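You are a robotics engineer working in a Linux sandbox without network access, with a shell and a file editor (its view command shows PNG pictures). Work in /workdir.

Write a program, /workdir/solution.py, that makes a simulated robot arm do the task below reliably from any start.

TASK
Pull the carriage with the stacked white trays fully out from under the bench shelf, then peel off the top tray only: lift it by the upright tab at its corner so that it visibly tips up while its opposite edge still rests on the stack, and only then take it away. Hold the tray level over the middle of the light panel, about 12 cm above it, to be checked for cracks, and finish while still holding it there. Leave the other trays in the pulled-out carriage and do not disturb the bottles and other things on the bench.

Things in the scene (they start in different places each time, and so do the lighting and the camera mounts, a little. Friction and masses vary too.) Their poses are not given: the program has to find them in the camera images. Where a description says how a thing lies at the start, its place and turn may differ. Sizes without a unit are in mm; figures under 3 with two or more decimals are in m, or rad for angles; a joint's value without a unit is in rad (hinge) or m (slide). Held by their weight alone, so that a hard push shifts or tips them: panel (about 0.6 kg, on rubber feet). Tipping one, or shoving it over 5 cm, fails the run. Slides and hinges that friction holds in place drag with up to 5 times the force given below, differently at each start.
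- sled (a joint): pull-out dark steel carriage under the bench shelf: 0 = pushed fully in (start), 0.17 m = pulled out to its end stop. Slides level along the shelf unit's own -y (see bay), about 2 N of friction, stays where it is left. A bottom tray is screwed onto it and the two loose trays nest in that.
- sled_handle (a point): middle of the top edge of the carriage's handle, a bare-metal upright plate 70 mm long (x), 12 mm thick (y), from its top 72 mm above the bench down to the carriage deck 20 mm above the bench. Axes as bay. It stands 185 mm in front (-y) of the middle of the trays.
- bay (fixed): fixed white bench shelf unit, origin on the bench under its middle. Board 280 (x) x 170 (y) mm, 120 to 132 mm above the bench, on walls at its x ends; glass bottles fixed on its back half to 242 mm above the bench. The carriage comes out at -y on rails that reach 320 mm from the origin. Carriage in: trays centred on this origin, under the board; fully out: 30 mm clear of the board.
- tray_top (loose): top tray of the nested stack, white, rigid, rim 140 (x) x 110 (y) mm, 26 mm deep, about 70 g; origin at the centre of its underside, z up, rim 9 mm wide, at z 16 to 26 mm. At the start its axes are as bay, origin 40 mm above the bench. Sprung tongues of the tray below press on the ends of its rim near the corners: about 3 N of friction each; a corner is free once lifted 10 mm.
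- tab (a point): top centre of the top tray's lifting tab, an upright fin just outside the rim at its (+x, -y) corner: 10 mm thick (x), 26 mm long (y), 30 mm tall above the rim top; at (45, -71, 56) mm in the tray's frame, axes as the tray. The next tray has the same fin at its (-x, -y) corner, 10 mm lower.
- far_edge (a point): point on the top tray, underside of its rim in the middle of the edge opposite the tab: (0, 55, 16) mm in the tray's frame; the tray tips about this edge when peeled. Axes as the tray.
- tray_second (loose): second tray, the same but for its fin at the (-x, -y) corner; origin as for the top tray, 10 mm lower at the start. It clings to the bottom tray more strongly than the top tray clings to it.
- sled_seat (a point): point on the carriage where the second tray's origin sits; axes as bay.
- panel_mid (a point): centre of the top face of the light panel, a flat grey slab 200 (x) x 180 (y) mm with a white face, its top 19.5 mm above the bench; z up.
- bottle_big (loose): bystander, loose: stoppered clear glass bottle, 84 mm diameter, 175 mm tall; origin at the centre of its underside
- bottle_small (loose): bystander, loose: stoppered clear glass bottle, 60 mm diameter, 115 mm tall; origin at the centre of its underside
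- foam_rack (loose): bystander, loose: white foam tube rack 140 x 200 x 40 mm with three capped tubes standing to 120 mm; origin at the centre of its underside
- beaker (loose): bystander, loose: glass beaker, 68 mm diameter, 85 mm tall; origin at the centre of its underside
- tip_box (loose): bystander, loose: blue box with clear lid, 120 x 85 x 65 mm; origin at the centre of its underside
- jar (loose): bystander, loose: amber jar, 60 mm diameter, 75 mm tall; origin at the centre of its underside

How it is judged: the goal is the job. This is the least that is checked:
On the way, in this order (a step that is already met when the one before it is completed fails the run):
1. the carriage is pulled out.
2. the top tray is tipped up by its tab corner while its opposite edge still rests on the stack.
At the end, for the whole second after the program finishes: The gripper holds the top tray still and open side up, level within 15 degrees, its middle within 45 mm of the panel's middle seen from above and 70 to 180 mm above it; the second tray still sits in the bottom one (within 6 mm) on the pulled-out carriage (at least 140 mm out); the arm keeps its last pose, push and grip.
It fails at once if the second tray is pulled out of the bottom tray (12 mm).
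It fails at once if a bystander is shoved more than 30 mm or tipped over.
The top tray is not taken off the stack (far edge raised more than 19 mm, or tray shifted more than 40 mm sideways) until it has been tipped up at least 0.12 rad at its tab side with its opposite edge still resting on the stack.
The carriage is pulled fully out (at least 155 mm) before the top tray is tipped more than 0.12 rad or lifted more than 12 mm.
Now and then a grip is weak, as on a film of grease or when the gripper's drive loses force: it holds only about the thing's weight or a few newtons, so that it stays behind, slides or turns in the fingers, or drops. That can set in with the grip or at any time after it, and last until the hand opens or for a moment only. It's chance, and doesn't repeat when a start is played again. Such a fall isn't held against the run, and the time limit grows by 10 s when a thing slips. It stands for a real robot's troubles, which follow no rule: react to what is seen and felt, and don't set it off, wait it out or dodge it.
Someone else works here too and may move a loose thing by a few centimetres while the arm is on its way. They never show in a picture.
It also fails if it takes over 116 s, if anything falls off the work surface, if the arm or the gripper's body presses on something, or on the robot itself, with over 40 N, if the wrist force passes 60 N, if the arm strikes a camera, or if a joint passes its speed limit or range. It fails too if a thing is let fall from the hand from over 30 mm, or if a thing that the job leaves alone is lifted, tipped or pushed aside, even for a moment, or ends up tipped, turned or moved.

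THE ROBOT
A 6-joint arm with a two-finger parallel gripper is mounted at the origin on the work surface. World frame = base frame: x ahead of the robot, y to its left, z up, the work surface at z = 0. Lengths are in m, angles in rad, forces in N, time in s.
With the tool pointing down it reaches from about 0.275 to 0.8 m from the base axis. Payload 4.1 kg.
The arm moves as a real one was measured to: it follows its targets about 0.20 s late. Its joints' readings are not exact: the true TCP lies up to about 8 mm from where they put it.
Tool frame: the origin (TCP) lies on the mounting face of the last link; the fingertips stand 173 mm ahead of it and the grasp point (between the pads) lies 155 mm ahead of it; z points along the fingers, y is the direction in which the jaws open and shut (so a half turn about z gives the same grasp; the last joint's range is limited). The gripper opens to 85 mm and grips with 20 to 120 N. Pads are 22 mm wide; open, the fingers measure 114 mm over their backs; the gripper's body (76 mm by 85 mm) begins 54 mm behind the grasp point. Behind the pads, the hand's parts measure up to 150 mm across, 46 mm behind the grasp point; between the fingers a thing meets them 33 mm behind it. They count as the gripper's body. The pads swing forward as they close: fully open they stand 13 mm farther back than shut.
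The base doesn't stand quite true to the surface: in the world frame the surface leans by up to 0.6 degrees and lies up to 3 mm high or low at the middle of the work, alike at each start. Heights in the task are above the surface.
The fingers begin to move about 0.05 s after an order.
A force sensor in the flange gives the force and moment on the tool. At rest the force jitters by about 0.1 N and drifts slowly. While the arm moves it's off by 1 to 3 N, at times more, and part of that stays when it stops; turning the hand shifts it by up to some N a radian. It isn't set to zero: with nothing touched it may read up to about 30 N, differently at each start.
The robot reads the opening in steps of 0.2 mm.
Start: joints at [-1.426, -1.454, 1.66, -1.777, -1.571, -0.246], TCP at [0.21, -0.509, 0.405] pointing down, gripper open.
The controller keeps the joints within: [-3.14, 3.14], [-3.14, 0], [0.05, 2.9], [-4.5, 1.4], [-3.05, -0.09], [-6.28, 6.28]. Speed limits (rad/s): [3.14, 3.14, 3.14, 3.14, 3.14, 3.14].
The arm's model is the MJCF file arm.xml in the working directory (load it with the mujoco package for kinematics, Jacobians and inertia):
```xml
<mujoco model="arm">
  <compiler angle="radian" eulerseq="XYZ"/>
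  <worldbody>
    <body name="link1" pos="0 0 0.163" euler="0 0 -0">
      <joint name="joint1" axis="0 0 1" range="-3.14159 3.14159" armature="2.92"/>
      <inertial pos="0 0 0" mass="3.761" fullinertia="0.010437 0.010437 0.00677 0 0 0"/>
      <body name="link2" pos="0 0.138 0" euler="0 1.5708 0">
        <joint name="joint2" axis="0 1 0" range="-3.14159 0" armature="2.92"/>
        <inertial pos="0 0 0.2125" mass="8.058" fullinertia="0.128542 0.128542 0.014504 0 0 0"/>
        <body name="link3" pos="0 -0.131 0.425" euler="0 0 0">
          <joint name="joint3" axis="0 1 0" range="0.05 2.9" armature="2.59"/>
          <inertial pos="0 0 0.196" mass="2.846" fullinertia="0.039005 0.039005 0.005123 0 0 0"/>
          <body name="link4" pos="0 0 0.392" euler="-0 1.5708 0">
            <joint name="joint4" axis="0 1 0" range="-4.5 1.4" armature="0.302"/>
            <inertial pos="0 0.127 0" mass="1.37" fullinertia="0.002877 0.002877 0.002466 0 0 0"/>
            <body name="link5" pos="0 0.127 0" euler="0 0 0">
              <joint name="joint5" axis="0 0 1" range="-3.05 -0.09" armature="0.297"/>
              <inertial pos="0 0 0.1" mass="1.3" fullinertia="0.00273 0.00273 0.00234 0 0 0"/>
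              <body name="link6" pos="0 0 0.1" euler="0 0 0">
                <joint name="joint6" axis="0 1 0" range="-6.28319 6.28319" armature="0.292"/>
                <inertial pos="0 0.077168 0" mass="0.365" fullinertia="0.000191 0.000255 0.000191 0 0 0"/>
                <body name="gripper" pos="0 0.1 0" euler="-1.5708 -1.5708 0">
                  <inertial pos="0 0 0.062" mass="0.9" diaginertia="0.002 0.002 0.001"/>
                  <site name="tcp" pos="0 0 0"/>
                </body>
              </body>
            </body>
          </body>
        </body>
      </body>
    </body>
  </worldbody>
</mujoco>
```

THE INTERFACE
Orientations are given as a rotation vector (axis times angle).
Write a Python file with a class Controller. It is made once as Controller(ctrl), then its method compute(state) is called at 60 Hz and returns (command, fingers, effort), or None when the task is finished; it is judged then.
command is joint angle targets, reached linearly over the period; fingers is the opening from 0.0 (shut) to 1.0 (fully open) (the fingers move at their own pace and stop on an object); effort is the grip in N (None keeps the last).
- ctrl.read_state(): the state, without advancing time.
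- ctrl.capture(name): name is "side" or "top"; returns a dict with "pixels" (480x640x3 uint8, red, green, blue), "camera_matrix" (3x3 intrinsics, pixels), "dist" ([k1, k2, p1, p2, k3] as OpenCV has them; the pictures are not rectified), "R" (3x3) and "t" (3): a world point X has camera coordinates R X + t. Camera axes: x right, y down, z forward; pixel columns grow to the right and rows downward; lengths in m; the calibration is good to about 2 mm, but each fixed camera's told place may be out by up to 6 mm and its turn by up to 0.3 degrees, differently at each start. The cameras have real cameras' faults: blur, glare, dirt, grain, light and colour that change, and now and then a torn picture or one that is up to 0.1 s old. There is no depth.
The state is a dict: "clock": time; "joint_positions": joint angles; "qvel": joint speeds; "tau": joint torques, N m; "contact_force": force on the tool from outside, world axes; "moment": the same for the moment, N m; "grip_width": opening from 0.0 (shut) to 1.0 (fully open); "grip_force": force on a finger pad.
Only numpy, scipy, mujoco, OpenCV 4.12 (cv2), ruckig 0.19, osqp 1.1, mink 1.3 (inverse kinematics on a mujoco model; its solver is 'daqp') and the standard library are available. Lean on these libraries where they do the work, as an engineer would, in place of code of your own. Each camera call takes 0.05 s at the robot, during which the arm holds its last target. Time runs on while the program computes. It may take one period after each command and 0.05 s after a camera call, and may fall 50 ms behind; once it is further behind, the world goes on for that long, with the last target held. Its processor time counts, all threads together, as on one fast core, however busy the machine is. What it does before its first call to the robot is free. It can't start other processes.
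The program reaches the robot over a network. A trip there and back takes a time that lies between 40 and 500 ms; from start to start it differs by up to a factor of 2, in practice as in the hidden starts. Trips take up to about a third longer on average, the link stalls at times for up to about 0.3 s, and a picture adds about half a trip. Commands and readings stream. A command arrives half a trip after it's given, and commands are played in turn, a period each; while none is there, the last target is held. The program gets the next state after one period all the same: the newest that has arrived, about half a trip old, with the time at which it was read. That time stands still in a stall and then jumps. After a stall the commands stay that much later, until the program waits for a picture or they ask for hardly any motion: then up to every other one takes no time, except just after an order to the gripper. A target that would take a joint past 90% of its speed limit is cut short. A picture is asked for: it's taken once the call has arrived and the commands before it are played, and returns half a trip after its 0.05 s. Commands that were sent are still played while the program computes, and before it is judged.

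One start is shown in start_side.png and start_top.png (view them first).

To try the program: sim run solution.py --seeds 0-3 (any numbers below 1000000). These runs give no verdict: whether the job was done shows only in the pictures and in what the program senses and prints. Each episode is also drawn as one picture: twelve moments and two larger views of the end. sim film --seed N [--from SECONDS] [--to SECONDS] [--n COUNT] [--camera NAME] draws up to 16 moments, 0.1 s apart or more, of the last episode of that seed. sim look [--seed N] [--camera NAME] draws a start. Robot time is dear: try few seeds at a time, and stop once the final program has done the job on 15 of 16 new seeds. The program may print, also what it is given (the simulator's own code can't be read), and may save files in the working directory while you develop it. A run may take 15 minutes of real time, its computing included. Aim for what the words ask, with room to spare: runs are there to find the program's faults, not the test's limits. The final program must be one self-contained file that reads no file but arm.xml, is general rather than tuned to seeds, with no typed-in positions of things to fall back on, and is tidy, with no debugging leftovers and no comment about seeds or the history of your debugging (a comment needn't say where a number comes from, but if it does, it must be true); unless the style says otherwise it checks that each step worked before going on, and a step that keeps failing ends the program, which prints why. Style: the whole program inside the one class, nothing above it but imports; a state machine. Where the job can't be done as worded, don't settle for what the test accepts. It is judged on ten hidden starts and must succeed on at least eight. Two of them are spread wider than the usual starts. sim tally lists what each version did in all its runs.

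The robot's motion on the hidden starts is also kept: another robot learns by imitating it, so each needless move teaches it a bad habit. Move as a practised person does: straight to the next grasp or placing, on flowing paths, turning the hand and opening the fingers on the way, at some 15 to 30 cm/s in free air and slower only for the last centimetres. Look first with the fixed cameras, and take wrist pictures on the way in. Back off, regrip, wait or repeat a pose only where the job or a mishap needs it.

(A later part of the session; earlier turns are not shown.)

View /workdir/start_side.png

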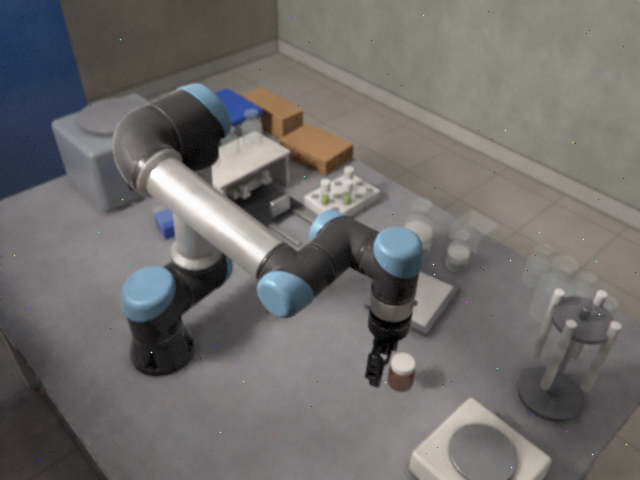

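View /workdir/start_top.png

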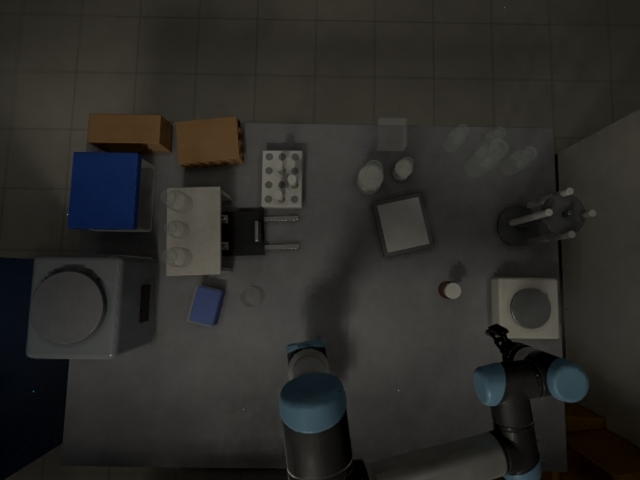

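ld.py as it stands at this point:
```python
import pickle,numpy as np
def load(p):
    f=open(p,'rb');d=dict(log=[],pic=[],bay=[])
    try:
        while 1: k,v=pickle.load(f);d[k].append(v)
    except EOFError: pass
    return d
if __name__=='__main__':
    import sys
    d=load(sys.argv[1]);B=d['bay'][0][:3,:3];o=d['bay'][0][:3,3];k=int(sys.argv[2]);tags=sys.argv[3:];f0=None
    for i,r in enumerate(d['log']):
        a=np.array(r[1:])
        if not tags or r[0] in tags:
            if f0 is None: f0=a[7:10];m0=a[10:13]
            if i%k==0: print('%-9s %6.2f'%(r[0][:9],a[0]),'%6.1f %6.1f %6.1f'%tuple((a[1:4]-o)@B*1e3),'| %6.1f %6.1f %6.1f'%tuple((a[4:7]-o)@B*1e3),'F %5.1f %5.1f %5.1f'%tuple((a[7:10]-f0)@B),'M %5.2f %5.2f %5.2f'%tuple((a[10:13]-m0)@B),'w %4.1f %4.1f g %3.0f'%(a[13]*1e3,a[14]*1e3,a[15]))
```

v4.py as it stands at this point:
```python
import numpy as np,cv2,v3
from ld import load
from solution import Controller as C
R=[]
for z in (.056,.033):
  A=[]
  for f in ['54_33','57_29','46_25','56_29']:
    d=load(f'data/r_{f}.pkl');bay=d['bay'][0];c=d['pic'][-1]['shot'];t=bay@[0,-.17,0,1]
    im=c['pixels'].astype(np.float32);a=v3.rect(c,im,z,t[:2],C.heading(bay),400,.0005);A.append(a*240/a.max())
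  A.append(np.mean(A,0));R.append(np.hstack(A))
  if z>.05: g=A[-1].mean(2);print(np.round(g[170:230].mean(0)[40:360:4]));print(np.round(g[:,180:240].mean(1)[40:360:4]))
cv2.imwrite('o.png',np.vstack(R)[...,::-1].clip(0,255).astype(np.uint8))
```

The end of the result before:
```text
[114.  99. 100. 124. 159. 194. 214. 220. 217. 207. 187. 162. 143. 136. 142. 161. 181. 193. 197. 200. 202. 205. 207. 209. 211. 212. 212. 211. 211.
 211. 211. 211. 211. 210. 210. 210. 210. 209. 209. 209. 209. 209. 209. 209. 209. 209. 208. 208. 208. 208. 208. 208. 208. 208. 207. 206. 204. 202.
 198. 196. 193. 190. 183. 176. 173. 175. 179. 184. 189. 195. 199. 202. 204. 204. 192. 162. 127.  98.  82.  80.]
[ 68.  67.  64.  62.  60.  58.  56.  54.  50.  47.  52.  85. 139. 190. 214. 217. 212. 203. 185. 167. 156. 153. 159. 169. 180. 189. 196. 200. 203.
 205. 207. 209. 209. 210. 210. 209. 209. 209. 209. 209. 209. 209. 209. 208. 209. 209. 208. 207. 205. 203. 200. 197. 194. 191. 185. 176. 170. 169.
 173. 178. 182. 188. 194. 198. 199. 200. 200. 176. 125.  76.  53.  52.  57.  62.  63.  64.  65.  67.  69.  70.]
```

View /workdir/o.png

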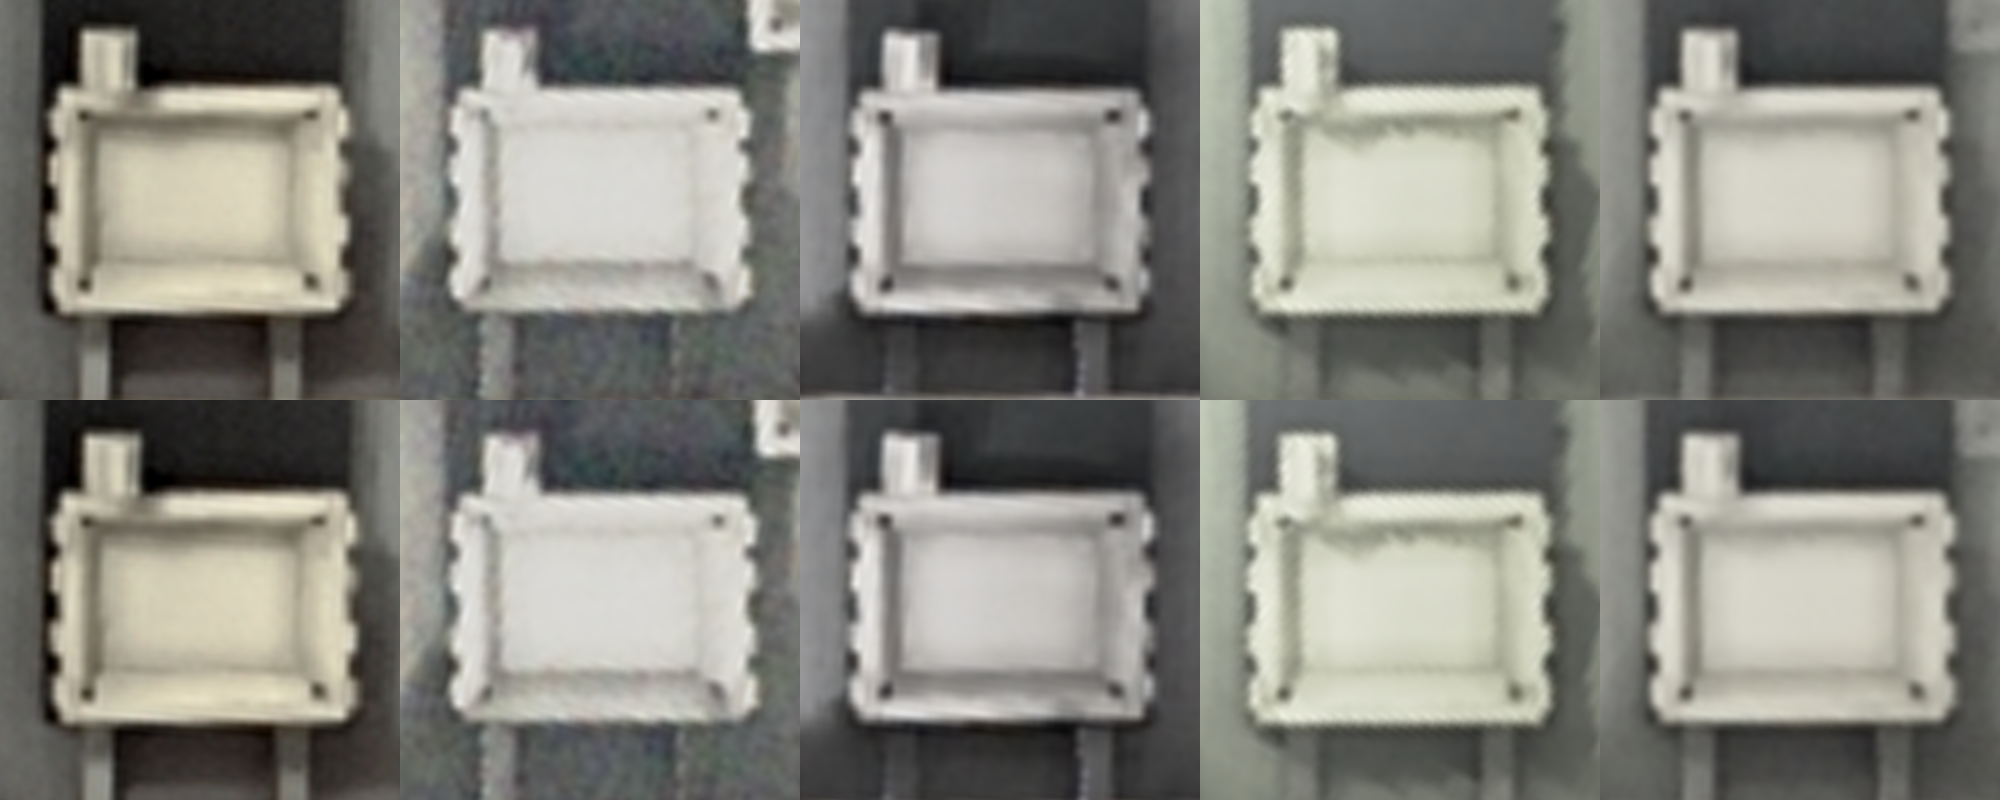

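```bash
cd /workdir; cat > solution.py <<'E'
import cv2
import mink
import mujoco
import numpy as np
from ruckig import InputParameter, Ruckig, Trajectory
from scipy.interpolate import BSpline
from scipy.ndimage import map_coordinates
from scipy.optimize import differential_evolution, least_squares
from scipy.spatial.transform import Rotation


class Controller:
    """Pulls out the carriage, peels off the top tray and holds it over the light panel.

    A state machine: each state is a generator that yields once per control period and
    returns the name of the next state. When all goes well they run in this order:

        look, reach_handle, take_handle, pull, reach_tab, take_tab, peel, carry, inspect

    Mishaps lead through let_go_of_handle, regrip_tab, set_down and find_tray.
    Poses are 4x4 matrices, lengths are in metres, and "the hand" is its grasp point.
    """

    DT = 1 / 60
    UP = np.array([0.0, 0.0, 1.0])
    MAX_TRIES = 4

    # Hand
    GRASP_AHEAD = 0.155
    FULL_WIDTH = 0.085
    LIGHT_GRIP, FIRM_GRIP = 20.0, 100.0
    OUT_OF_VIEW = np.array([0.28, 0.25, 0.35])  # here the arm hides the work from neither camera

    # Shelf unit and carriage, in the bay's frame
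    BOARD, BOARD_TOP = (0.280, 0.170), 0.132
    HANDLE, HANDLE_TOP, HANDLE_Y = (0.070, 0.012), 0.072, -0.185
    RAIL_END, RAIL_TOP, RAIL_X, RAIL_Y = (0.016, 0.100), 0.012, 0.050, -0.270
    TRAVEL = 0.170
    STACK_Z = 0.040

    # Top tray, in its own frame
    RIM, RIM_TOP, RIM_UNDERSIDE = (0.140, 0.110), 0.026, 0.016
    MOUTH, FLOOR, FLOOR_TOP = (0.122, 0.092), (0.096, 0.066), 0.003
    TAB, TAB_FOOT, TAB_TOP = (0.010, 0.026), (0.028, 0.028), 0.056
    TAB_GRASP = np.array([0.045, -0.071, 0.054])
    FAR_EDGE = np.array([0.0, 0.055, 0.016])
    PEEL_ANGLE = 0.28

    # Light panel
    FACE, PANEL_TOP = (0.170, 0.150), 0.0195
    HOLD_HEIGHT = 0.120

    def __init__(self, ctrl):
        cv2.setNumThreads(1)
        self.ctrl = ctrl
        model = mujoco.MjModel.from_xml_path("arm.xml")
        self.target = mink.Configuration(model)
        self.reading = mink.Configuration(model)
        self.task = mink.FrameTask("tcp", "site", position_cost=1.0, orientation_cost=0.5)
        self.tray_edges = self.tray_model()

        self.goal = None  # commanded pose of the hand
        self.opening, self.effort = self.FULL_WIDTH, self.LIGHT_GRIP
        self.bay = self.panel = self.tray = None
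        self.handle_y = self.HANDLE_Y
        self.grip = None  # pose of the hand in the tray's frame
        self.nested = True  # whether the top tray still lies in the stack
        self.felt_shift = np.zeros(3)  # where the arm feels things, less where they are seen
        self.tries = {}
        self.phase, self.steps = "look", None

    def compute(self, state):
        self.sense(state)
        while self.phase != "finished":
            if self.steps is None:
                self.steps = getattr(self, self.phase)()
            try:
                next(self.steps)
                return self.target.q, self.opening / self.FULL_WIDTH, self.effort
            except StopIteration as end:
                self.phase, self.steps = end.value, None
        return None

    def sense(self, state):
        self.reading.update(np.array(state["joint_positions"]))
        tcp = self.reading.get_transform_frame_to_world("tcp", "site").as_matrix()
        self.hand = tcp @ self.pose([0, 0, self.GRASP_AHEAD])
        self.force = np.array(state["contact_force"])
        self.moment = np.array(state["moment"])
        self.width = state["grip_width"] * self.FULL_WIDTH
        self.pad_force = state["grip_force"]
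        if self.goal is None:
            self.target.update(self.reading.q)
            self.goal = self.hand

    def retry(self, problem, phase):
        """Names the state that deals with a problem, or ends the run if it keeps recurring."""
        self.tries[problem] = self.tries.get(problem, 0) + 1
        if self.tries[problem] >= self.MAX_TRIES:
            print(f"Giving up after {self.MAX_TRIES} tries: {problem}.")
            return "finished"
        print(f"Trying again: {problem}.")
        return phase

    # ------------------------------------------------------------------ states of the job

    def look(self):
        yield
        view = self.snap("top")
        self.bay, self.panel = self.find_bay(view), self.find_panel(view)
        if self.bay is None or self.panel is None:
            return self.retry("the shelf unit or the light panel is not to be seen", "look")
        return "reach_handle"

    def reach_handle(self):
        """Comes down a little in front of the handle, so that closing draws the carriage out."""
        goal = self.bay @ self.pose([0, self.handle_y - 0.012, self.HANDLE_TOP - 0.012], roll=np.pi)
        spot = goal[:3, 3]
        above = np.clip(self.goal[2, 3] - spot[2], 0.0, 0.19) * self.UP
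        yield from self.follow(self.path([spot + above, spot + above / 2], goal, opening=0.068))
        yield from self.settle()
        return "take_handle"

    def take_handle(self):
        """Leaves the handle some play: clamped, it would bind the arm against the rails."""
        thickness = self.HANDLE[1]
        offset = yield from self.close_by_feel(self.bay[:3, 1], thickness, thickness + 0.0015, 0.05)
        if offset is None:
            return self.retry("the fingers do not close around the handle", "let_go_of_handle")
        self.handle_y = self.in_bay(self.goal)[1] + offset
        return "pull"

    def pull(self):
        inward = self.bay[:3, 1]
        first_y = self.handle_y
        stop_y = self.handle_y - self.TRAVEL + self.drawn
        step = (stop_y - self.in_bay(self.goal)[1]) * inward
        drag = []
        for _ in self.follow(self.path([], self.shifted(step), speed=0.17)):
            drag.append(self.force @ inward)
            yield
        return "reach_tab"
E
python - <<'E'
E
echo
```

```bash
cd /workdir; python - <<'E'
head=open('solution.py').read().split("    def reach_handle(self):")[0]
head=head.replace("PEEL_ANGLE = 0.28","PEEL_ANGLE = 0.30")
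head=head.replace("Mishaps lead through let_go_of_handle, regrip_tab, set_down and find_tray.","Mishaps lead through find_handle, regrip_tab, set_down and find_tray.")
head=head.replace("        self.handle_y = self.HANDLE_Y\n","        self.drawn = 0.0  # how far the carriage was out when last seen\n        self.stop_y = None  # where the handle will be at the end stop, by feel\n")
head=head.replace("self.felt_shift = np.zeros(3)  #","self.felt_shift = None  #")
body='''    def reach_handle(self):
        """Comes down a little in front of the handle, so that closing draws the carriage out."""
        ahead = min(0.012, self.TRAVEL - self.drawn)
        goal = self.bay @ self.pose([0, self.HANDLE_Y - self.drawn - ahead, self.HANDLE_TOP - 0.012],
                                    roll=np.pi)
        spot = goal[:3, 3]
        via = [spot + 0.19 * self.UP, spot + 0.095 * self.UP]
        yield from self.follow(self.path(via, goal, opening=0.068))
        yield from self.settle()
        return "take_handle"

    def take_handle(self):
        """Leaves the handle some play: clamped, it would bind the arm against the rails."""
        hand_y, thickness = self.in_bay(self.goal)[1], self.HANDLE[1]
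        offset = yield from self.close_by_feel(self.bay[:3, 1], thickness, thickness + 0.0015,
                                               speed=0.05, give=(-0.02, 0.0))
        if self.width > thickness + 0.006:
            return self.retry("the fingers do not close around the handle", "find_handle")
        self.stop_y = hand_y + offset - (self.TRAVEL - self.drawn)
        return "pull"

    def pull(self):
        """Pulls briskly to where the end stop is due, then creeps on until it is felt."""
        inward = self.bay[:3, 1]
        stroke = (self.stop_y - self.in_bay(self.goal)[1]) * inward
        drag = []
        for _ in self.follow(self.path([], self.shifted(stroke), speed=0.17)):
            drag.append(self.force @ inward)
            yield
        limit = np.median(drag[len(drag) // 2:]) + 6.0
        for _ in range(self.periods(7.0)):
            hand_y = self.in_bay(self.hand)[1]
            handle_y = hand_y + (self.width - self.HANDLE[1]) / 2
            if self.force @ inward > limit and handle_y < self.stop_y + 0.005:
                self.tray = self.bay @ self.pose([0, handle_y - self.HANDLE_Y, self.STACK_Z])
                return "reach_tab"
            if self.width > 0.025 or hand_y < self.stop_y - 0.012:
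                break
            # The target never runs far ahead of the arm, which bounds the push on the stop.
            if hand_y - self.in_bay(self.goal)[1] < 0.0025:
                self.command(self.shifted(-0.004 * self.DT * inward))
            yield
        return self.retry("the carriage does not come to its end stop", "find_handle")

    def reach_tab(self):
        self.opening = self.TAB_OPENING
        self.grip = self.tab_grip()
        goal = self.tray @ self.grip
        here, spot = self.goal[:3, 3], goal[:3, 3]
        via = [here + 0.05 * self.UP, here + 0.08 * self.UP, spot + 0.05 * self.UP]
        yield from self.follow(self.path(via, goal, speed=0.16, turn=(0.12, 0.85)))
        yield from self.settle()
        return "take_tab"

    def take_tab(self):
        first = self.felt_shift is None
        yield from self.close_by_feel(self.tray[:3, 0], self.TAB[0], 0.0, speed=0.03,
                                      give=(-0.02, 0.02) if first else (0.0, 0.0))
        self.tray = self.goal @ np.linalg.inv(self.grip)
        if first:
            self.felt_shift = self.tray[:3, 3] - self.stack_pose()[:3, 3]
        if self.width > 2 * self.TAB[0]:
            self.tray = self.tray @ self.pose(0.008 * self.UP)
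            return self.retry("the fingers close on the tab's foot", "regrip_tab")
        self.effort = self.FIRM_GRIP
        yield
        if first:  # while the grip tightens, see whether the panel is still where it was
            self.update_panel(self.snap("top"))
        yield from self.wait(self.holding_firmly, 0.3 if first else 1.0)
        if not self.holding():
            return self.retry("the fingers miss the tab", "find_tray")
        if not self.holding_firmly():
            return self.retry("the grip on the tab is weak", "regrip_tab")
        return "peel" if self.nested else "carry"

    def peel(self):
        """Swings the tab up about the tray's far edge.

        The tab rises so far that, if it is still in the fingers, the tray must have tipped.
        """
        hinge = self.tray @ self.pose(self.FAR_EDGE)
        arm = np.linalg.inv(hinge) @ self.goal
        arc = [(hinge @ self.pose(roll=-share * self.PEEL_ANGLE) @ arm, 0.0)
               for share in self.timing(self.PEEL_ANGLE, 0.35, 1.0)]
        yield from self.follow(arc, self.holding_firmly)
        yield from self.settle(0.004)
        if not self.holding_firmly():
            return self.retry("the tab slips from the fingers", "regrip_tab")
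        return "carry"

    def carry(self):
        goal = self.hold_pose() @ self.grip
        here, spot = self.goal[:3, 3], goal[:3, 3]
        crest = spot[2] + min(0.04, 0.2 * np.linalg.norm((spot - here)[:2]))
        rise = (crest - here[2]) * self.UP
        via = [here + 0.55 * rise, here + rise, [*spot[:2], crest]]
        yield from self.follow(self.path(via, goal, accel=0.25, turn=(0.12, 0.65)), self.holding)
        yield from self.settle()
        return "inspect"

    def inspect(self):
        """Checks that the tray is held firmly, level and over the panel's middle."""
        if self.holding():
            droop, view = self.sight_held_tray()
            yield
        if not self.holding():
            return self.retry("the tray has dropped", "find_tray")
        if droop is None:
            return self.retry("the tray is not to be seen in the hand", "inspect")
        if abs(droop) > np.radians(5):
            self.grip = self.grip @ self.pose(pitch=-self.hinge_sign() * droop)
        slant = np.arccos(-self.grip[2, 2])
        if slant > np.radians(22) or not self.holding_firmly():
            return self.retry("the tray hangs badly in the fingers", "set_down")
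        self.update_panel(view)
        goal = self.hold_pose() @ self.grip
        if abs(droop) <= np.radians(5) and np.linalg.norm((goal - self.goal)[:3, 3]) < 0.015:
            print("Done: the top tray is held level over the light panel.")
            return "finished"
        yield from self.follow(self.path([], goal, speed=0.1, accel=0.25, turn=(0.0, 1.0)))
        yield from self.settle()
        return self.retry("the tray was not level over the panel's middle", "inspect")

    # ------------------------------------------------------------------ states for mishaps

    def find_handle(self):
        yield from self.step_aside()
        view = self.snap("top")
        slides = np.arange(0.0, self.TRAVEL + 1e-4, 0.001)
        poses = np.array([self.bay @ self.pose([0, self.HANDLE_Y - slide, 0]) for slide in slides])
        edges = np.array([[*a, *b, 0, 0, 0, 1] for a, b in self.sides(self.HANDLE, self.HANDLE_TOP)])
        self.drawn = slides[self.edge_score(view, poses, edges).argmax()]
        return "reach_handle"

    def regrip_tab(self):
        self.opening, self.effort = self.TAB_OPENING, self.LIGHT_GRIP
        yield from self.wait(lambda: self.width > 0.035, 2.0)
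        yield from self.follow(self.path([], self.tray @ self.grip, speed=0.08, turn=(0.0, 1.0)))
        yield from self.settle()
        return "take_tab"

    def set_down(self):
        """Lowers the tray's far edge onto the panel, then lets the tray turn flat in the fingers."""
        self.effort = self.LIGHT_GRIP
        hanging = self.goal @ np.linalg.inv(self.grip)
        droop = max(0.0, -np.arcsin(hanging[2, 1]))
        flat = self.hold_pose()
        flat[2, 3] = self.PANEL_TOP + 0.006
        toe = self.pose([0, self.FLOOR[1] / 2, 0])
        arc = []
        for share in self.timing(droop + 0.01, 0.5, 1.0):
            tray = flat @ toe @ self.pose(roll=-droop * (1 - share)) @ np.linalg.inv(toe)
            rim_dip = min(0.0, (tray @ [*self.FAR_EDGE, 1])[2] - flat[2, 3])
            goal = self.goal.copy()
            goal[:3, 3] = (tray @ self.grip)[:3, 3] - rim_dip * self.UP
            arc.append((goal, 0.0))
        yield from self.follow(self.path([], arc[0][0], speed=0.12, accel=0.25))
        yield from self.follow(arc)
        yield from self.settle()
        return "find_tray"

    def find_tray(self):
        yield from self.step_aside()
        top, side = self.snap("top"), self.snap("side")
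        self.update_panel(top, felt=False)
        seen = self.locate_tray(top, self.aligned(side, top))
        if seen is None:
            return self.retry("the tray is not to be found open side up", "find_tray")
        self.nested = np.linalg.norm((seen - self.stack_pose())[:3, 3]) < 0.02
        self.tray = self.pose(self.felt_shift) @ seen
        self.grip = max(self.tab_grip(), self.tab_grip() @ self.pose(yaw=np.pi),
                        key=lambda grip: (self.tray @ grip)[:3, 1] @ self.goal[:3, 1])
        goal = self.tray @ self.grip
        spot = goal[:3, 3]
        via = [[*spot[:2], self.goal[2, 3]], spot + 0.12 * self.tray[:3, 2], spot + 0.05 * self.tray[:3, 2]]
        yield from self.follow(self.path(via, goal, accel=0.25, turn=(0.0, 0.6)))
        yield from self.settle()
        return "take_tab"

    # ------------------------------------------------------------------ geometry

    @staticmethod
    def pose(position=(0, 0, 0), yaw=0.0, roll=0.0, pitch=0.0):
        """One pose, or a stack of them if the arguments are arrays."""
        angles = np.stack(np.broadcast_arrays(roll, pitch, yaw), axis=-1)
        shape = np.broadcast_shapes(angles.shape, np.shape(position))[:-1]
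        matrix = np.tile(np.eye(4), (*shape, 1, 1))
        matrix[..., :3, :3] = Rotation.from_euler("xyz", angles).as_matrix()
        matrix[..., :3, 3] = position
        return matrix

    @staticmethod
    def heading(pose):
        return np.arctan2(pose[1, 0], pose[0, 0])

    def in_bay(self, pose):
        return (pose[:3, 3] - self.bay[:3, 3]) @ self.bay[:3, :3]

    def shifted(self, step):
        return self.pose(step) @ self.goal

    def tab_grip(self):
        return self.pose(self.TAB_GRASP, yaw=-np.pi / 2, roll=np.pi)

    def hinge_sign(self):
        """+1 if turning the tray about the hand's y axis lowers its far edge, else -1."""
        return -np.sign(self.grip[0, 1])

    def stack_pose(self):
        return self.bay @ self.pose([0, -self.TRAVEL, self.STACK_Z])

    def hold_pose(self):
        middle = self.panel[:2, 3] + self.felt_shift[:2]
        return self.pose([*middle, self.PANEL_TOP + self.HOLD_HEIGHT], self.heading(self.bay))

    def holding(self):
        return self.width > 0.004

    def holding_firmly(self):
        return self.holding() and self.pad_force > 0.5 * self.FIRM_GRIP

    # ------------------------------------------------------------------ motion

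    def periods(self, seconds):
        return int(seconds / self.DT)

    def command(self, goal):
        self.goal = goal
        self.task.set_target(mink.SE3.from_matrix(goal @ self.pose([0, 0, -self.GRASP_AHEAD])))
        for _ in range(2):
            velocity = mink.solve_ik(self.target, [self.task], self.DT, "daqp", damping=1e-6)
            self.target.integrate_inplace(velocity, self.DT)

    def timing(self, length, speed, accel):
        """Share of the way covered at each period of a jerk-limited move."""
        request = InputParameter(1)
        request.current_position, request.target_position = [0.0], [length]
        request.max_velocity, request.max_acceleration = [speed], [accel]
        request.max_jerk = [4 * accel]
        move = Trajectory(1)
        Ruckig(1).calculate(request, move)
        times = np.linspace(0, move.duration, self.periods(move.duration) + 2)[1:]
        return np.array([move.at_time(t)[0][0] for t in times]) / length

    def path(self, via, goal, speed=0.27, accel=0.45, turn=(0.0, 0.75), opening=None):
        """Poses and openings, one per period, along a spline shaped by the via points.

        The hand turns (at 1 rad/s at most, on average) and opens in the part of the time
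        given by turn.
        """
        points = np.array([self.goal[:3, 3], *via, goal[:3, 3]])
        degree = min(3, len(points) - 1)
        knots = np.r_[[0] * degree, np.linspace(0, 1, len(points) - degree + 1), [1] * degree]
        curve = BSpline(knots, points, degree)(np.linspace(0, 1, 1000))
        along = np.r_[0, np.cumsum(np.linalg.norm(np.diff(curve, axis=0), axis=1))]
        shares = self.timing(max(along[-1], 1e-4), speed, accel)
        twist = Rotation.from_matrix(goal[:3, :3] @ self.goal[:3, :3].T).as_rotvec()
        count = max(len(shares), self.periods(np.linalg.norm(twist) / (turn[1] - turn[0])))
        clock = np.linspace(0, 1, count + 1)[1:]
        shares = np.interp(clock, np.linspace(0, 1, len(shares) + 1), np.r_[0, shares])
        blend = np.clip((clock - turn[0]) / (turn[1] - turn[0]), 0, 1)
        blend = blend * blend * (3 - 2 * blend)
        poses = self.pose(np.stack([np.interp(shares * along[-1], along, c) for c in curve.T], axis=1))
        poses[:, :3, :3] = Rotation.from_rotvec(np.outer(blend, twist)).as_matrix() @ self.goal[:3, :3]
        change = 0.0 if opening is None else opening - self.opening
        return list(zip(poses, self.opening + blend * change))

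    def follow(self, path, going_well=lambda: True):
        """Plays a path, and brakes as soon as going_well() says no."""
        velocity = np.zeros(3)
        for goal, self.opening in path:
            if not going_well():
                for fade in np.linspace(1, 0, self.periods(0.3)):
                    self.command(self.shifted(fade * velocity))
                    yield
                return
            velocity = (goal - self.goal)[:3, 3]
            self.command(goal)
            yield

    def wait(self, condition, seconds):
        for _ in range(self.periods(seconds)):
            if condition():
                return
            yield

    def settle(self, tolerance=0.0015):
        """Waits until the delayed readings show that the arm has arrived."""
        yield from self.wait(lambda: np.linalg.norm((self.hand - self.goal)[:3, 3]) < tolerance, 2.0)

    def step_aside(self):
        """Opens the hand, draws it up and takes the arm out of the cameras' way."""
        here = self.goal[:3, 3]
        if np.linalg.norm(here - self.OUT_OF_VIEW) < 0.01:
            yield
            return
        occupied = self.holding()
        self.opening, self.effort = self.TAB_OPENING, self.LIGHT_GRIP
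        if occupied:
            yield from self.wait(lambda: self.width > 0.035, 2.0)
        via = [[*here[:2], (here[2] + self.OUT_OF_VIEW[2]) / 2], [*here[:2], self.OUT_OF_VIEW[2]],
               [np.hypot(*self.OUT_OF_VIEW[:2]), 0.0, self.OUT_OF_VIEW[2]]]
        goal = self.pose(self.OUT_OF_VIEW, self.heading(self.goal), np.pi)
        yield from self.follow(self.path(via, goal, turn=(0.2, 0.8)))
        yield from self.settle(0.02)

    def close_by_feel(self, axis, thickness, opening, speed, give):
        """Closes on a plate and returns how far off centre it stood along axis.

        That follows from the width at which the first finger touches it. The hand moves
        over by this offset, as far as the range give allows.
        """
        lever = np.cross(self.goal[:3, 2], axis)
        moments, width_before = [self.moment @ lever], self.width
        offset, moved, left = None, 0.0, 0.0
        for _ in range(self.periods(4.0)):
            self.opening = max(opening, self.opening - speed * self.DT)
            if offset is None:
                push = self.moment @ lever - np.median(moments[-15:])
                if abs(push) > 0.12:
                    offset = np.sign(push) * max(0.0, (self.width + width_before) / 2 - thickness) / 2
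                moments.append(self.moment @ lever)
                width_before = self.width
            if offset is not None:
                left = np.clip(offset, *give) - moved
                step = np.clip(left, -0.02 * self.DT, 0.02 * self.DT)
                moved += step
                self.command(self.shifted(step * axis))
            yield
            closed = self.width < thickness + 0.0025 or self.pad_force > 0.9 * self.LIGHT_GRIP
            if closed and abs(left) < 1e-6:
                break
        return offset or 0.0

    # ------------------------------------------------------------------ vision: pictures and edges

    def snap(self, name):
        """An undistorted grey picture, its edge directions and its 3x4 projection matrix."""
        shot = self.ctrl.capture(name)
        lens = np.array(shot["camera_matrix"], float)
        grey = cv2.cvtColor(shot["pixels"], cv2.COLOR_RGB2GRAY).astype(np.float32)
        grey = cv2.undistort(grey, lens, np.array(shot["dist"], float))
        grey = cv2.GaussianBlur(grey, (0, 0), 0.7)
        levels = np.log(grey + 8)
        gx, gy = cv2.Sobel(levels, -1, 1, 0), cv2.Sobel(levels, -1, 0, 1)
        strongest = cv2.dilate(cv2.magnitude(gx, gy), np.ones((3, 3))) + 0.15
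        return {"grey": grey, "levels": levels, "edges": cv2.merge([gx / strongest, gy / strongest]),
                "matrix": lens @ np.c_[shot["R"], shot["t"]]}

    @staticmethod
    def project(view, pose, points):
        matrix = view["matrix"] @ pose
        image = points @ np.swapaxes(matrix[..., :3], -1, -2) + matrix[..., None, :, 3]
        return image[..., :2] / image[..., 2:]

    @staticmethod
    def sides(size, z, centre=(0.0, 0.0)):
        """A level rectangle's sides. Seen from above, an edge has its brighter side on its left."""
        corners = np.array([[1, -1], [1, 1], [-1, 1], [-1, -1]]) * size / 2 + centre
        corners = np.c_[corners, [z] * 4]
        return list(zip(corners, np.roll(corners, -1, axis=0)))

    def outline(self, size, z, centre=(0.0, 0.0)):
        """Rows of point and tangent, about 8 mm apart, around a bright level rectangle."""
        rows = []
        for a, b in self.sides(size, z, centre):
            length = np.linalg.norm(b - a)
            count = max(1, round(length / 0.008))
            rows += [[*(a + (b - a) * (i + 0.5) / count), *(b - a) / length] for i in range(count)]
        return np.array(rows)

    def refine(self, view, outline, start):
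        """Fits a level pose (x, y, yaw) to an outline; also gives the share of it that agrees."""
        points, tangents = outline[:, :3], outline[:, 3:]

        def place(params):
            return self.pose([params[0], params[1], 0], params[2])

        def misfit(params):
            return ((self.project(view, place(params), points) - found) * normals).sum(1)

        params = np.array(start, float)
        for reach in (4, 2.5, 2.5):
            pixels = self.project(view, place(params), points)
            along = self.project(view, place(params), points + 1e-3 * tangents) - pixels
            normals = along[:, ::-1] * [1, -1] / np.linalg.norm(along, axis=1, keepdims=True)
            offsets = np.arange(-reach, reach + 0.01, 0.25)
            inner, outer = (
                map_coordinates(view["grey"], (pixels + (offsets + side)[:, None, None] * normals).T[::-1],
                                order=1, mode="nearest") for side in (0.7, -0.7))
            found = pixels + offsets[(inner - outer).argmax(1), None] * normals
            params = least_squares(misfit, params, loss="cauchy", f_scale=0.4, x_scale=0.01).x
        distinct = (inner - outer).max(1) > 0.03 * np.median(inner)
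        return place(params), np.mean(distinct & (np.abs(misfit(params)) < 0.8))

    def rectangles(self, view, size, z, centre, span, yaws):
        """The best (score, x, y, yaw) at each yaw for a bright level rectangle, best first."""
        cell = 0.0045
        count = int(span / cell)
        hx, hy = (round(side / 2 / cell) for side in size)
        found = []
        for yaw in yaws:
            plane = self.pose([*centre, z], yaw) @ self.pose([-span / 2, -span / 2, 0])
            warp = (view["matrix"] @ plane)[:, [0, 1, 3]] * [cell, cell, 1]
            image = cv2.warpPerspective(view["levels"], warp, (count, count),
                                        flags=cv2.INTER_LINEAR | cv2.WARP_INVERSE_MAP,
                                        borderMode=cv2.BORDER_REPLICATE)
            gx, gy = cv2.Sobel(image, -1, 1, 0), cv2.Sobel(image, -1, 0, 1)
            norm = cv2.magnitude(gx, gy) + 0.24
            ex, ey = cv2.blur(gx / norm, (1, 2 * hy - 1)), cv2.blur(gy / norm, (2 * hx - 1, 1))
            sides = np.array([ex[hy:-hy, :-2 * hx], -ex[hy:-hy, 2 * hx:],
                              ey[:-2 * hy, hx:-hx], -ey[2 * hy:, hx:-hx]])
            _, score, _, (i, j) = cv2.minMaxLoc((sides.min(0) + sides.mean(0)) / 2)
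            found.append((score, *(plane @ [(i + hx) * cell, (j + hy) * cell, 0, 1])[:2], yaw))
        return sorted(found, reverse=True)

    def search_bench(self, view, size, z):
        """Looks for a rectangle at any turn, wherever the arm can reach."""
        return self.rectangles(view, size, z, (0.5, 0.0), 1.4, np.radians(np.arange(-90, 90, 5)))

    def edge_score(self, view, poses, edges):
        """How well a model's edges lie on the picture's, from 0 to 1, for a stack of poses.

        Each row of edges is: start, end, the way it must be seen from (or zeros), weight.
        """
        a, b = (self.project(view, poses, edges[:, i:i + 3]).astype(np.float32) for i in (0, 3))
        along = b - a
        normals = along[..., ::-1] * [1, -1] / (np.linalg.norm(along, axis=-1, keepdims=True) + 1e-6)
        steps = np.linspace(0.06, 0.94, 10, dtype=np.float32)
        pixels = (a[:, :, None] + steps[:, None] * along[:, :, None]).reshape(len(poses), -1, 2)
        found = cv2.remap(view["edges"], pixels, None, cv2.INTER_LINEAR).reshape(*a.shape[:2], -1, 2)
        match = (found.mean(2) * normals).sum(-1)
        camera = -np.linalg.solve(view["matrix"][:, :3], view["matrix"][:, 3])
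        sight = np.einsum("nij,ni->nj", poses[:, :3, :3], camera - poses[:, :3, 3])
        weights = edges[:, 9] * (sight @ edges[:, 6:9].T >= 0)
        return (np.maximum(match, -0.5 * match) * weights).sum(1) / weights.sum(1)

    # ------------------------------------------------------------------ vision: the things

    def find_bay(self, view):
        _, x, y, yaw = self.search_bench(view, self.BOARD, self.BOARD_TOP)[0]
        outline = np.vstack([self.outline(self.BOARD, self.BOARD_TOP),
                             self.outline(self.HANDLE, self.HANDLE_TOP, (0, self.HANDLE_Y)),
                             self.outline(self.RAIL_END, self.RAIL_TOP, (self.RAIL_X, self.RAIL_Y)),
                             self.outline(self.RAIL_END, self.RAIL_TOP, (-self.RAIL_X, self.RAIL_Y))])
        fits = [self.refine(view, outline, (x, y, yaw + flip)) for flip in (0, np.pi)]
        bay, agreement = max(fits, key=lambda fit: fit[1])
        return bay if agreement > 0.72 else None

    def find_panel(self, view, near=None):
        if near is None:
            best = self.search_bench(view, self.FACE, self.PANEL_TOP)[0]
        else:
            yaws = self.heading(near) + np.radians(np.arange(-28, 29, 4))
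            best = self.rectangles(view, self.FACE, self.PANEL_TOP, near[:2, 3], 0.33, yaws)[0]
        panel, agreement = self.refine(view, self.outline(self.FACE, self.PANEL_TOP), best[1:])
        return panel if agreement > 0.55 else None

    def update_panel(self, view):
        panel = self.find_panel(view, self.panel)
        if panel is not None:
            self.panel = panel

    def aligned(self, view, shift):
        """The view with its camera's place corrected, for one that shows things shift too far."""
        return {**view, "matrix": view["matrix"] @ self.pose(shift)}

    def tray_model(self):
        """The top tray's edges, in the form edge_score takes."""
        rows, anywhere = [], np.zeros(3)
        loops = zip(self.sides(self.RIM, self.RIM_TOP), self.sides(self.RIM, self.RIM_UNDERSIDE),
                    self.sides(self.MOUTH, self.RIM_TOP), self.sides(self.FLOOR, self.FLOOR_TOP))
        for rim, underside, mouth, floor in loops:
            out = np.cross(rim[1] - rim[0], self.UP) / np.linalg.norm(rim[1] - rim[0])
            rows += [[*rim[0], *rim[1], *anywhere, 1.0],
                     [*underside[0], *underside[1], *(out - 0.3 * self.UP), 0.5],
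                     [*mouth[1], *mouth[0], *anywhere, 1.0],
                     [*floor[0], *floor[1], *(0.55 * self.UP - out), 0.7]]
        right, _, left, front = self.sides(self.TAB_FOOT, self.RIM_TOP, self.TAB_GRASP[:2])
        rows += [[*a, *b, *anywhere, 0.4] for a, b in (right, left, front)]
        return np.array(rows)

    def sight_held_tray(self):
        """How far the held tray droops (None if it is not seen), and a view trued up on it."""
        droops = np.radians(np.arange(-21, 76, 3))
        steps = np.arange(-0.024, 0.0241, 0.004)
        shifts = np.array([[x, y, 0] for x in steps for y in steps])
        trays = self.goal @ self.pose(pitch=self.hinge_sign() * droops) @ np.linalg.inv(self.grip)
        poses = (self.pose(shifts) @ trays[:, None]).reshape(-1, 4, 4)
        view = self.snap("side")
        scores = self.edge_score(view, poses, self.tray_edges).reshape(len(droops), -1)
        self.scores = scores
        droop, shift = np.unravel_index(scores.argmax(), scores.shape)
        return droops[droop], self.aligned(view, shifts[shift] + self.felt_shift)
'''
head=head.replace("    PEEL_ANGLE","    TAB_OPENING = 0.046\n    PEEL_ANGLE")
open('solution.py','w').write(head+body)
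E
cat > t2.py <<'E'
import numpy as np,time,cv2,sys
from ld import load
from solution import Controller
np.set_printoptions(precision=2,suppress=True,linewidth=220)
class C:
    def capture(s,n): return s.d[s.force or n]
c=C();k=Controller(c)
import pickle
cases=[]
for f in ['53_31','47_42','47_26']:
    d=load(f'data/r_{f}.pkl');cases.append(({p['name']:p['shot'] for p in d['pic'][-2:]},d['pic'][-1]['goal']))
d=pickle.load(open('data/e_449.pkl','rb'))
for a in (-2,-4):
    p=d['pics'][a];g=np.eye(4);g[:3,:3]=p[4];g[:3,3]=p[3];cases.append(({'top':p[2],'side':d['pics'][a+1][2]},g))
for c.d,k.goal in cases:
    k.grip=k.tab_grip();k.felt_shift=np.zeros(3)
    for c.force in ('side','top'):
        t=time.process_time();dr,v=k.sight_held_tray();t=time.process_time()-t
        s=k.scores;j=s.max(0).argmax();print(c.force,round(np.degrees(dr)),(j//13*4-24,j%13*4-24),round(t,2),(s.max(1)*100).astype(int))
E
python t2.py
```

```text
side 3 (np.int64(-16), np.int64(0)) 0.2 [21 22 22 24 22 25 28 30 30 29 28 28 27 25 28 28 27 25 24 26 27 27 28 26 26 28 26 23 20 18 19 17 17]
top 21 (np.int64(4), np.int64(16)) 0.18 [25 25 25 27 26 27 27 28 27 27 28 27 28 27 28 27 27 25 22 22 24 23 21 22 23 24 25 24 25 25 25 25 27]
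side 0 (np.int64(-8), np.int64(8)) 0.17 [20 20 20 22 26 30 33 35 33 32 29 26 24 21 16 16 17 18 16 13 13 12 12 12 11 11 13 12 14 17 23 27 28]
top 24 (np.int64(-4), np.int64(16)) 0.17 [26 26 26 29 31 34 34 33 32 32 32 33 33 34 34 35 34 33 31 27 23 23 22 24 21 18 18 18 19 19 18 18 18]
side 0 (np.int64(-8), np.int64(8)) 0.14 [20 23 24 23 28 30 31 35 32 32 29 24 19 19 20 16 15 15 17 20 22 19 21 24 25 28 19 14 11 10 10 10  9]
top 0 (np.int64(-4), np.int64(4)) 0.17 [30 32 30 30 31 34 35 35 33 31 32 31 31 32 32 31 29 29 24 25 24 25 22 22 21 21 21 21 21 21 22 23 23]
side 3 (np.int64(-8), np.int64(4)) 0.17 [18 21 22 23 26 29 29 32 32 31 31 30 25 24 21 18 19 20 20 18 17 14 14 15 16 17 16 18 14 16 14 13 13]
top -6 (np.int64(0), np.int64(4)) 0.13 [33 34 34 35 38 39 39 38 39 38 39 37 37 37 36 36 36 36 38 37 36 31 28 26 28 28 24 21 22 23 22 22 21]
side -3 (np.int64(-20), np.int64(-8)) 0.14 [28 28 29 28 30 35 35 33 32 33 28 26 26 24 23 23 24 28 29 25 21 23 24 24 24 25 25 25 24 25 25 24 22]
top 72 (np.int64(-8), np.int64(4)) 0.14 [22 22 23 23 23 23 22 22 22 21 21 21 20 18 19 18 17 17 17 18 18 18 19 18 19 20 21 22 23 22 27 28 25]
```

```bash
cd /workdir; cat >> t2.py <<'E'
rows=[]
for c.d,k.goal in cases[:4]:
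    T=[]
    for c.force in ('side','top'):
        dr,v=k.sight_held_tray();s=k.scores;j=s[7].argmax()
        tr=k.pose([(j//13*4-24)/1e3,(j%13*4-24)/1e3,0])@k.goal@np.linalg.inv(k.grip);v=k.snap('side')
        e=k.tray_edges.copy();e[:,6:9]=0
        print(np.array([k.edge_score(v,tr[None],e[i:i+1])[0] for i in range(len(e))]))
        u=np.round(k.project(v,tr,np.zeros((1,3)))[0]);h=42;z=6
        im=cv2.getRectSubPix(v['grey'],(2*h+1,2*h+1),tuple(u));im=cv2.cvtColor(cv2.resize(im*255/im.max(),None,fx=z,fy=z,interpolation=2).clip(0,255).astype(np.uint8),8)
        T.append(im.copy())
        for r in e:
            a,b=((k.project(v,tr,r[:6].reshape(2,3))-u+h+.5)*z).astype(int).tolist();cv2.line(im,a,b,(0,0,255),1)
        T.append(im)
    rows.append(np.hstack(T))
cv2.imwrite('o.png',np.vstack(rows))
E
python t2.py | tail -8
```

View /workdir/o.png

```text
[0.1  0.18 0.26 0.44 0.04 0.18 0.42 0.69 0.25 0.39 0.23 0.11 0.35 0.16 0.3  0.61 0.38 0.66 0.27]
[0.45 0.19 0.26 0.41 0.01 0.01 0.58 0.61 0.22 0.17 0.18 0.28 0.13 0.13 0.32 0.2  0.15 0.23 0.11]
[0.51 0.1  0.15 0.51 0.75 0.08 0.45 0.17 0.64 0.15 0.08 0.6  0.56 0.41 0.14 0.03 0.16 0.38 0.12]
[0.63 0.48 0.46 0.38 0.3  0.1  0.38 0.34 0.04 0.08 0.55 0.36 0.11 0.05 0.05 0.48 0.49 0.16 0.24]
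[0.19 0.12 0.24 0.62 0.54 0.23 0.57 0.69 0.66 0.15 0.15 0.08 0.48 0.24 0.08 0.2  0.03 0.03 0.08]
[0.36 0.24 0.63 0.47 0.36 0.27 0.78 0.76 0.39 0.38 0.07 0.27 0.24 0.19 0.11 0.07 0.28 0.16 0.21]
[0.65 0.22 0.11 0.3  0.61 0.17 0.78 0.5  0.32 0.21 0.01 0.53 0.31 0.09 0.08 0.34 0.03 0.15 0.15]
[0.67 0.61 0.39 0.39 0.23 0.32 0.78 0.19 0.41 0.35 0.63 0.4  0.34 0.34 0.13 0.05 0.52 0.15 0.11]
```

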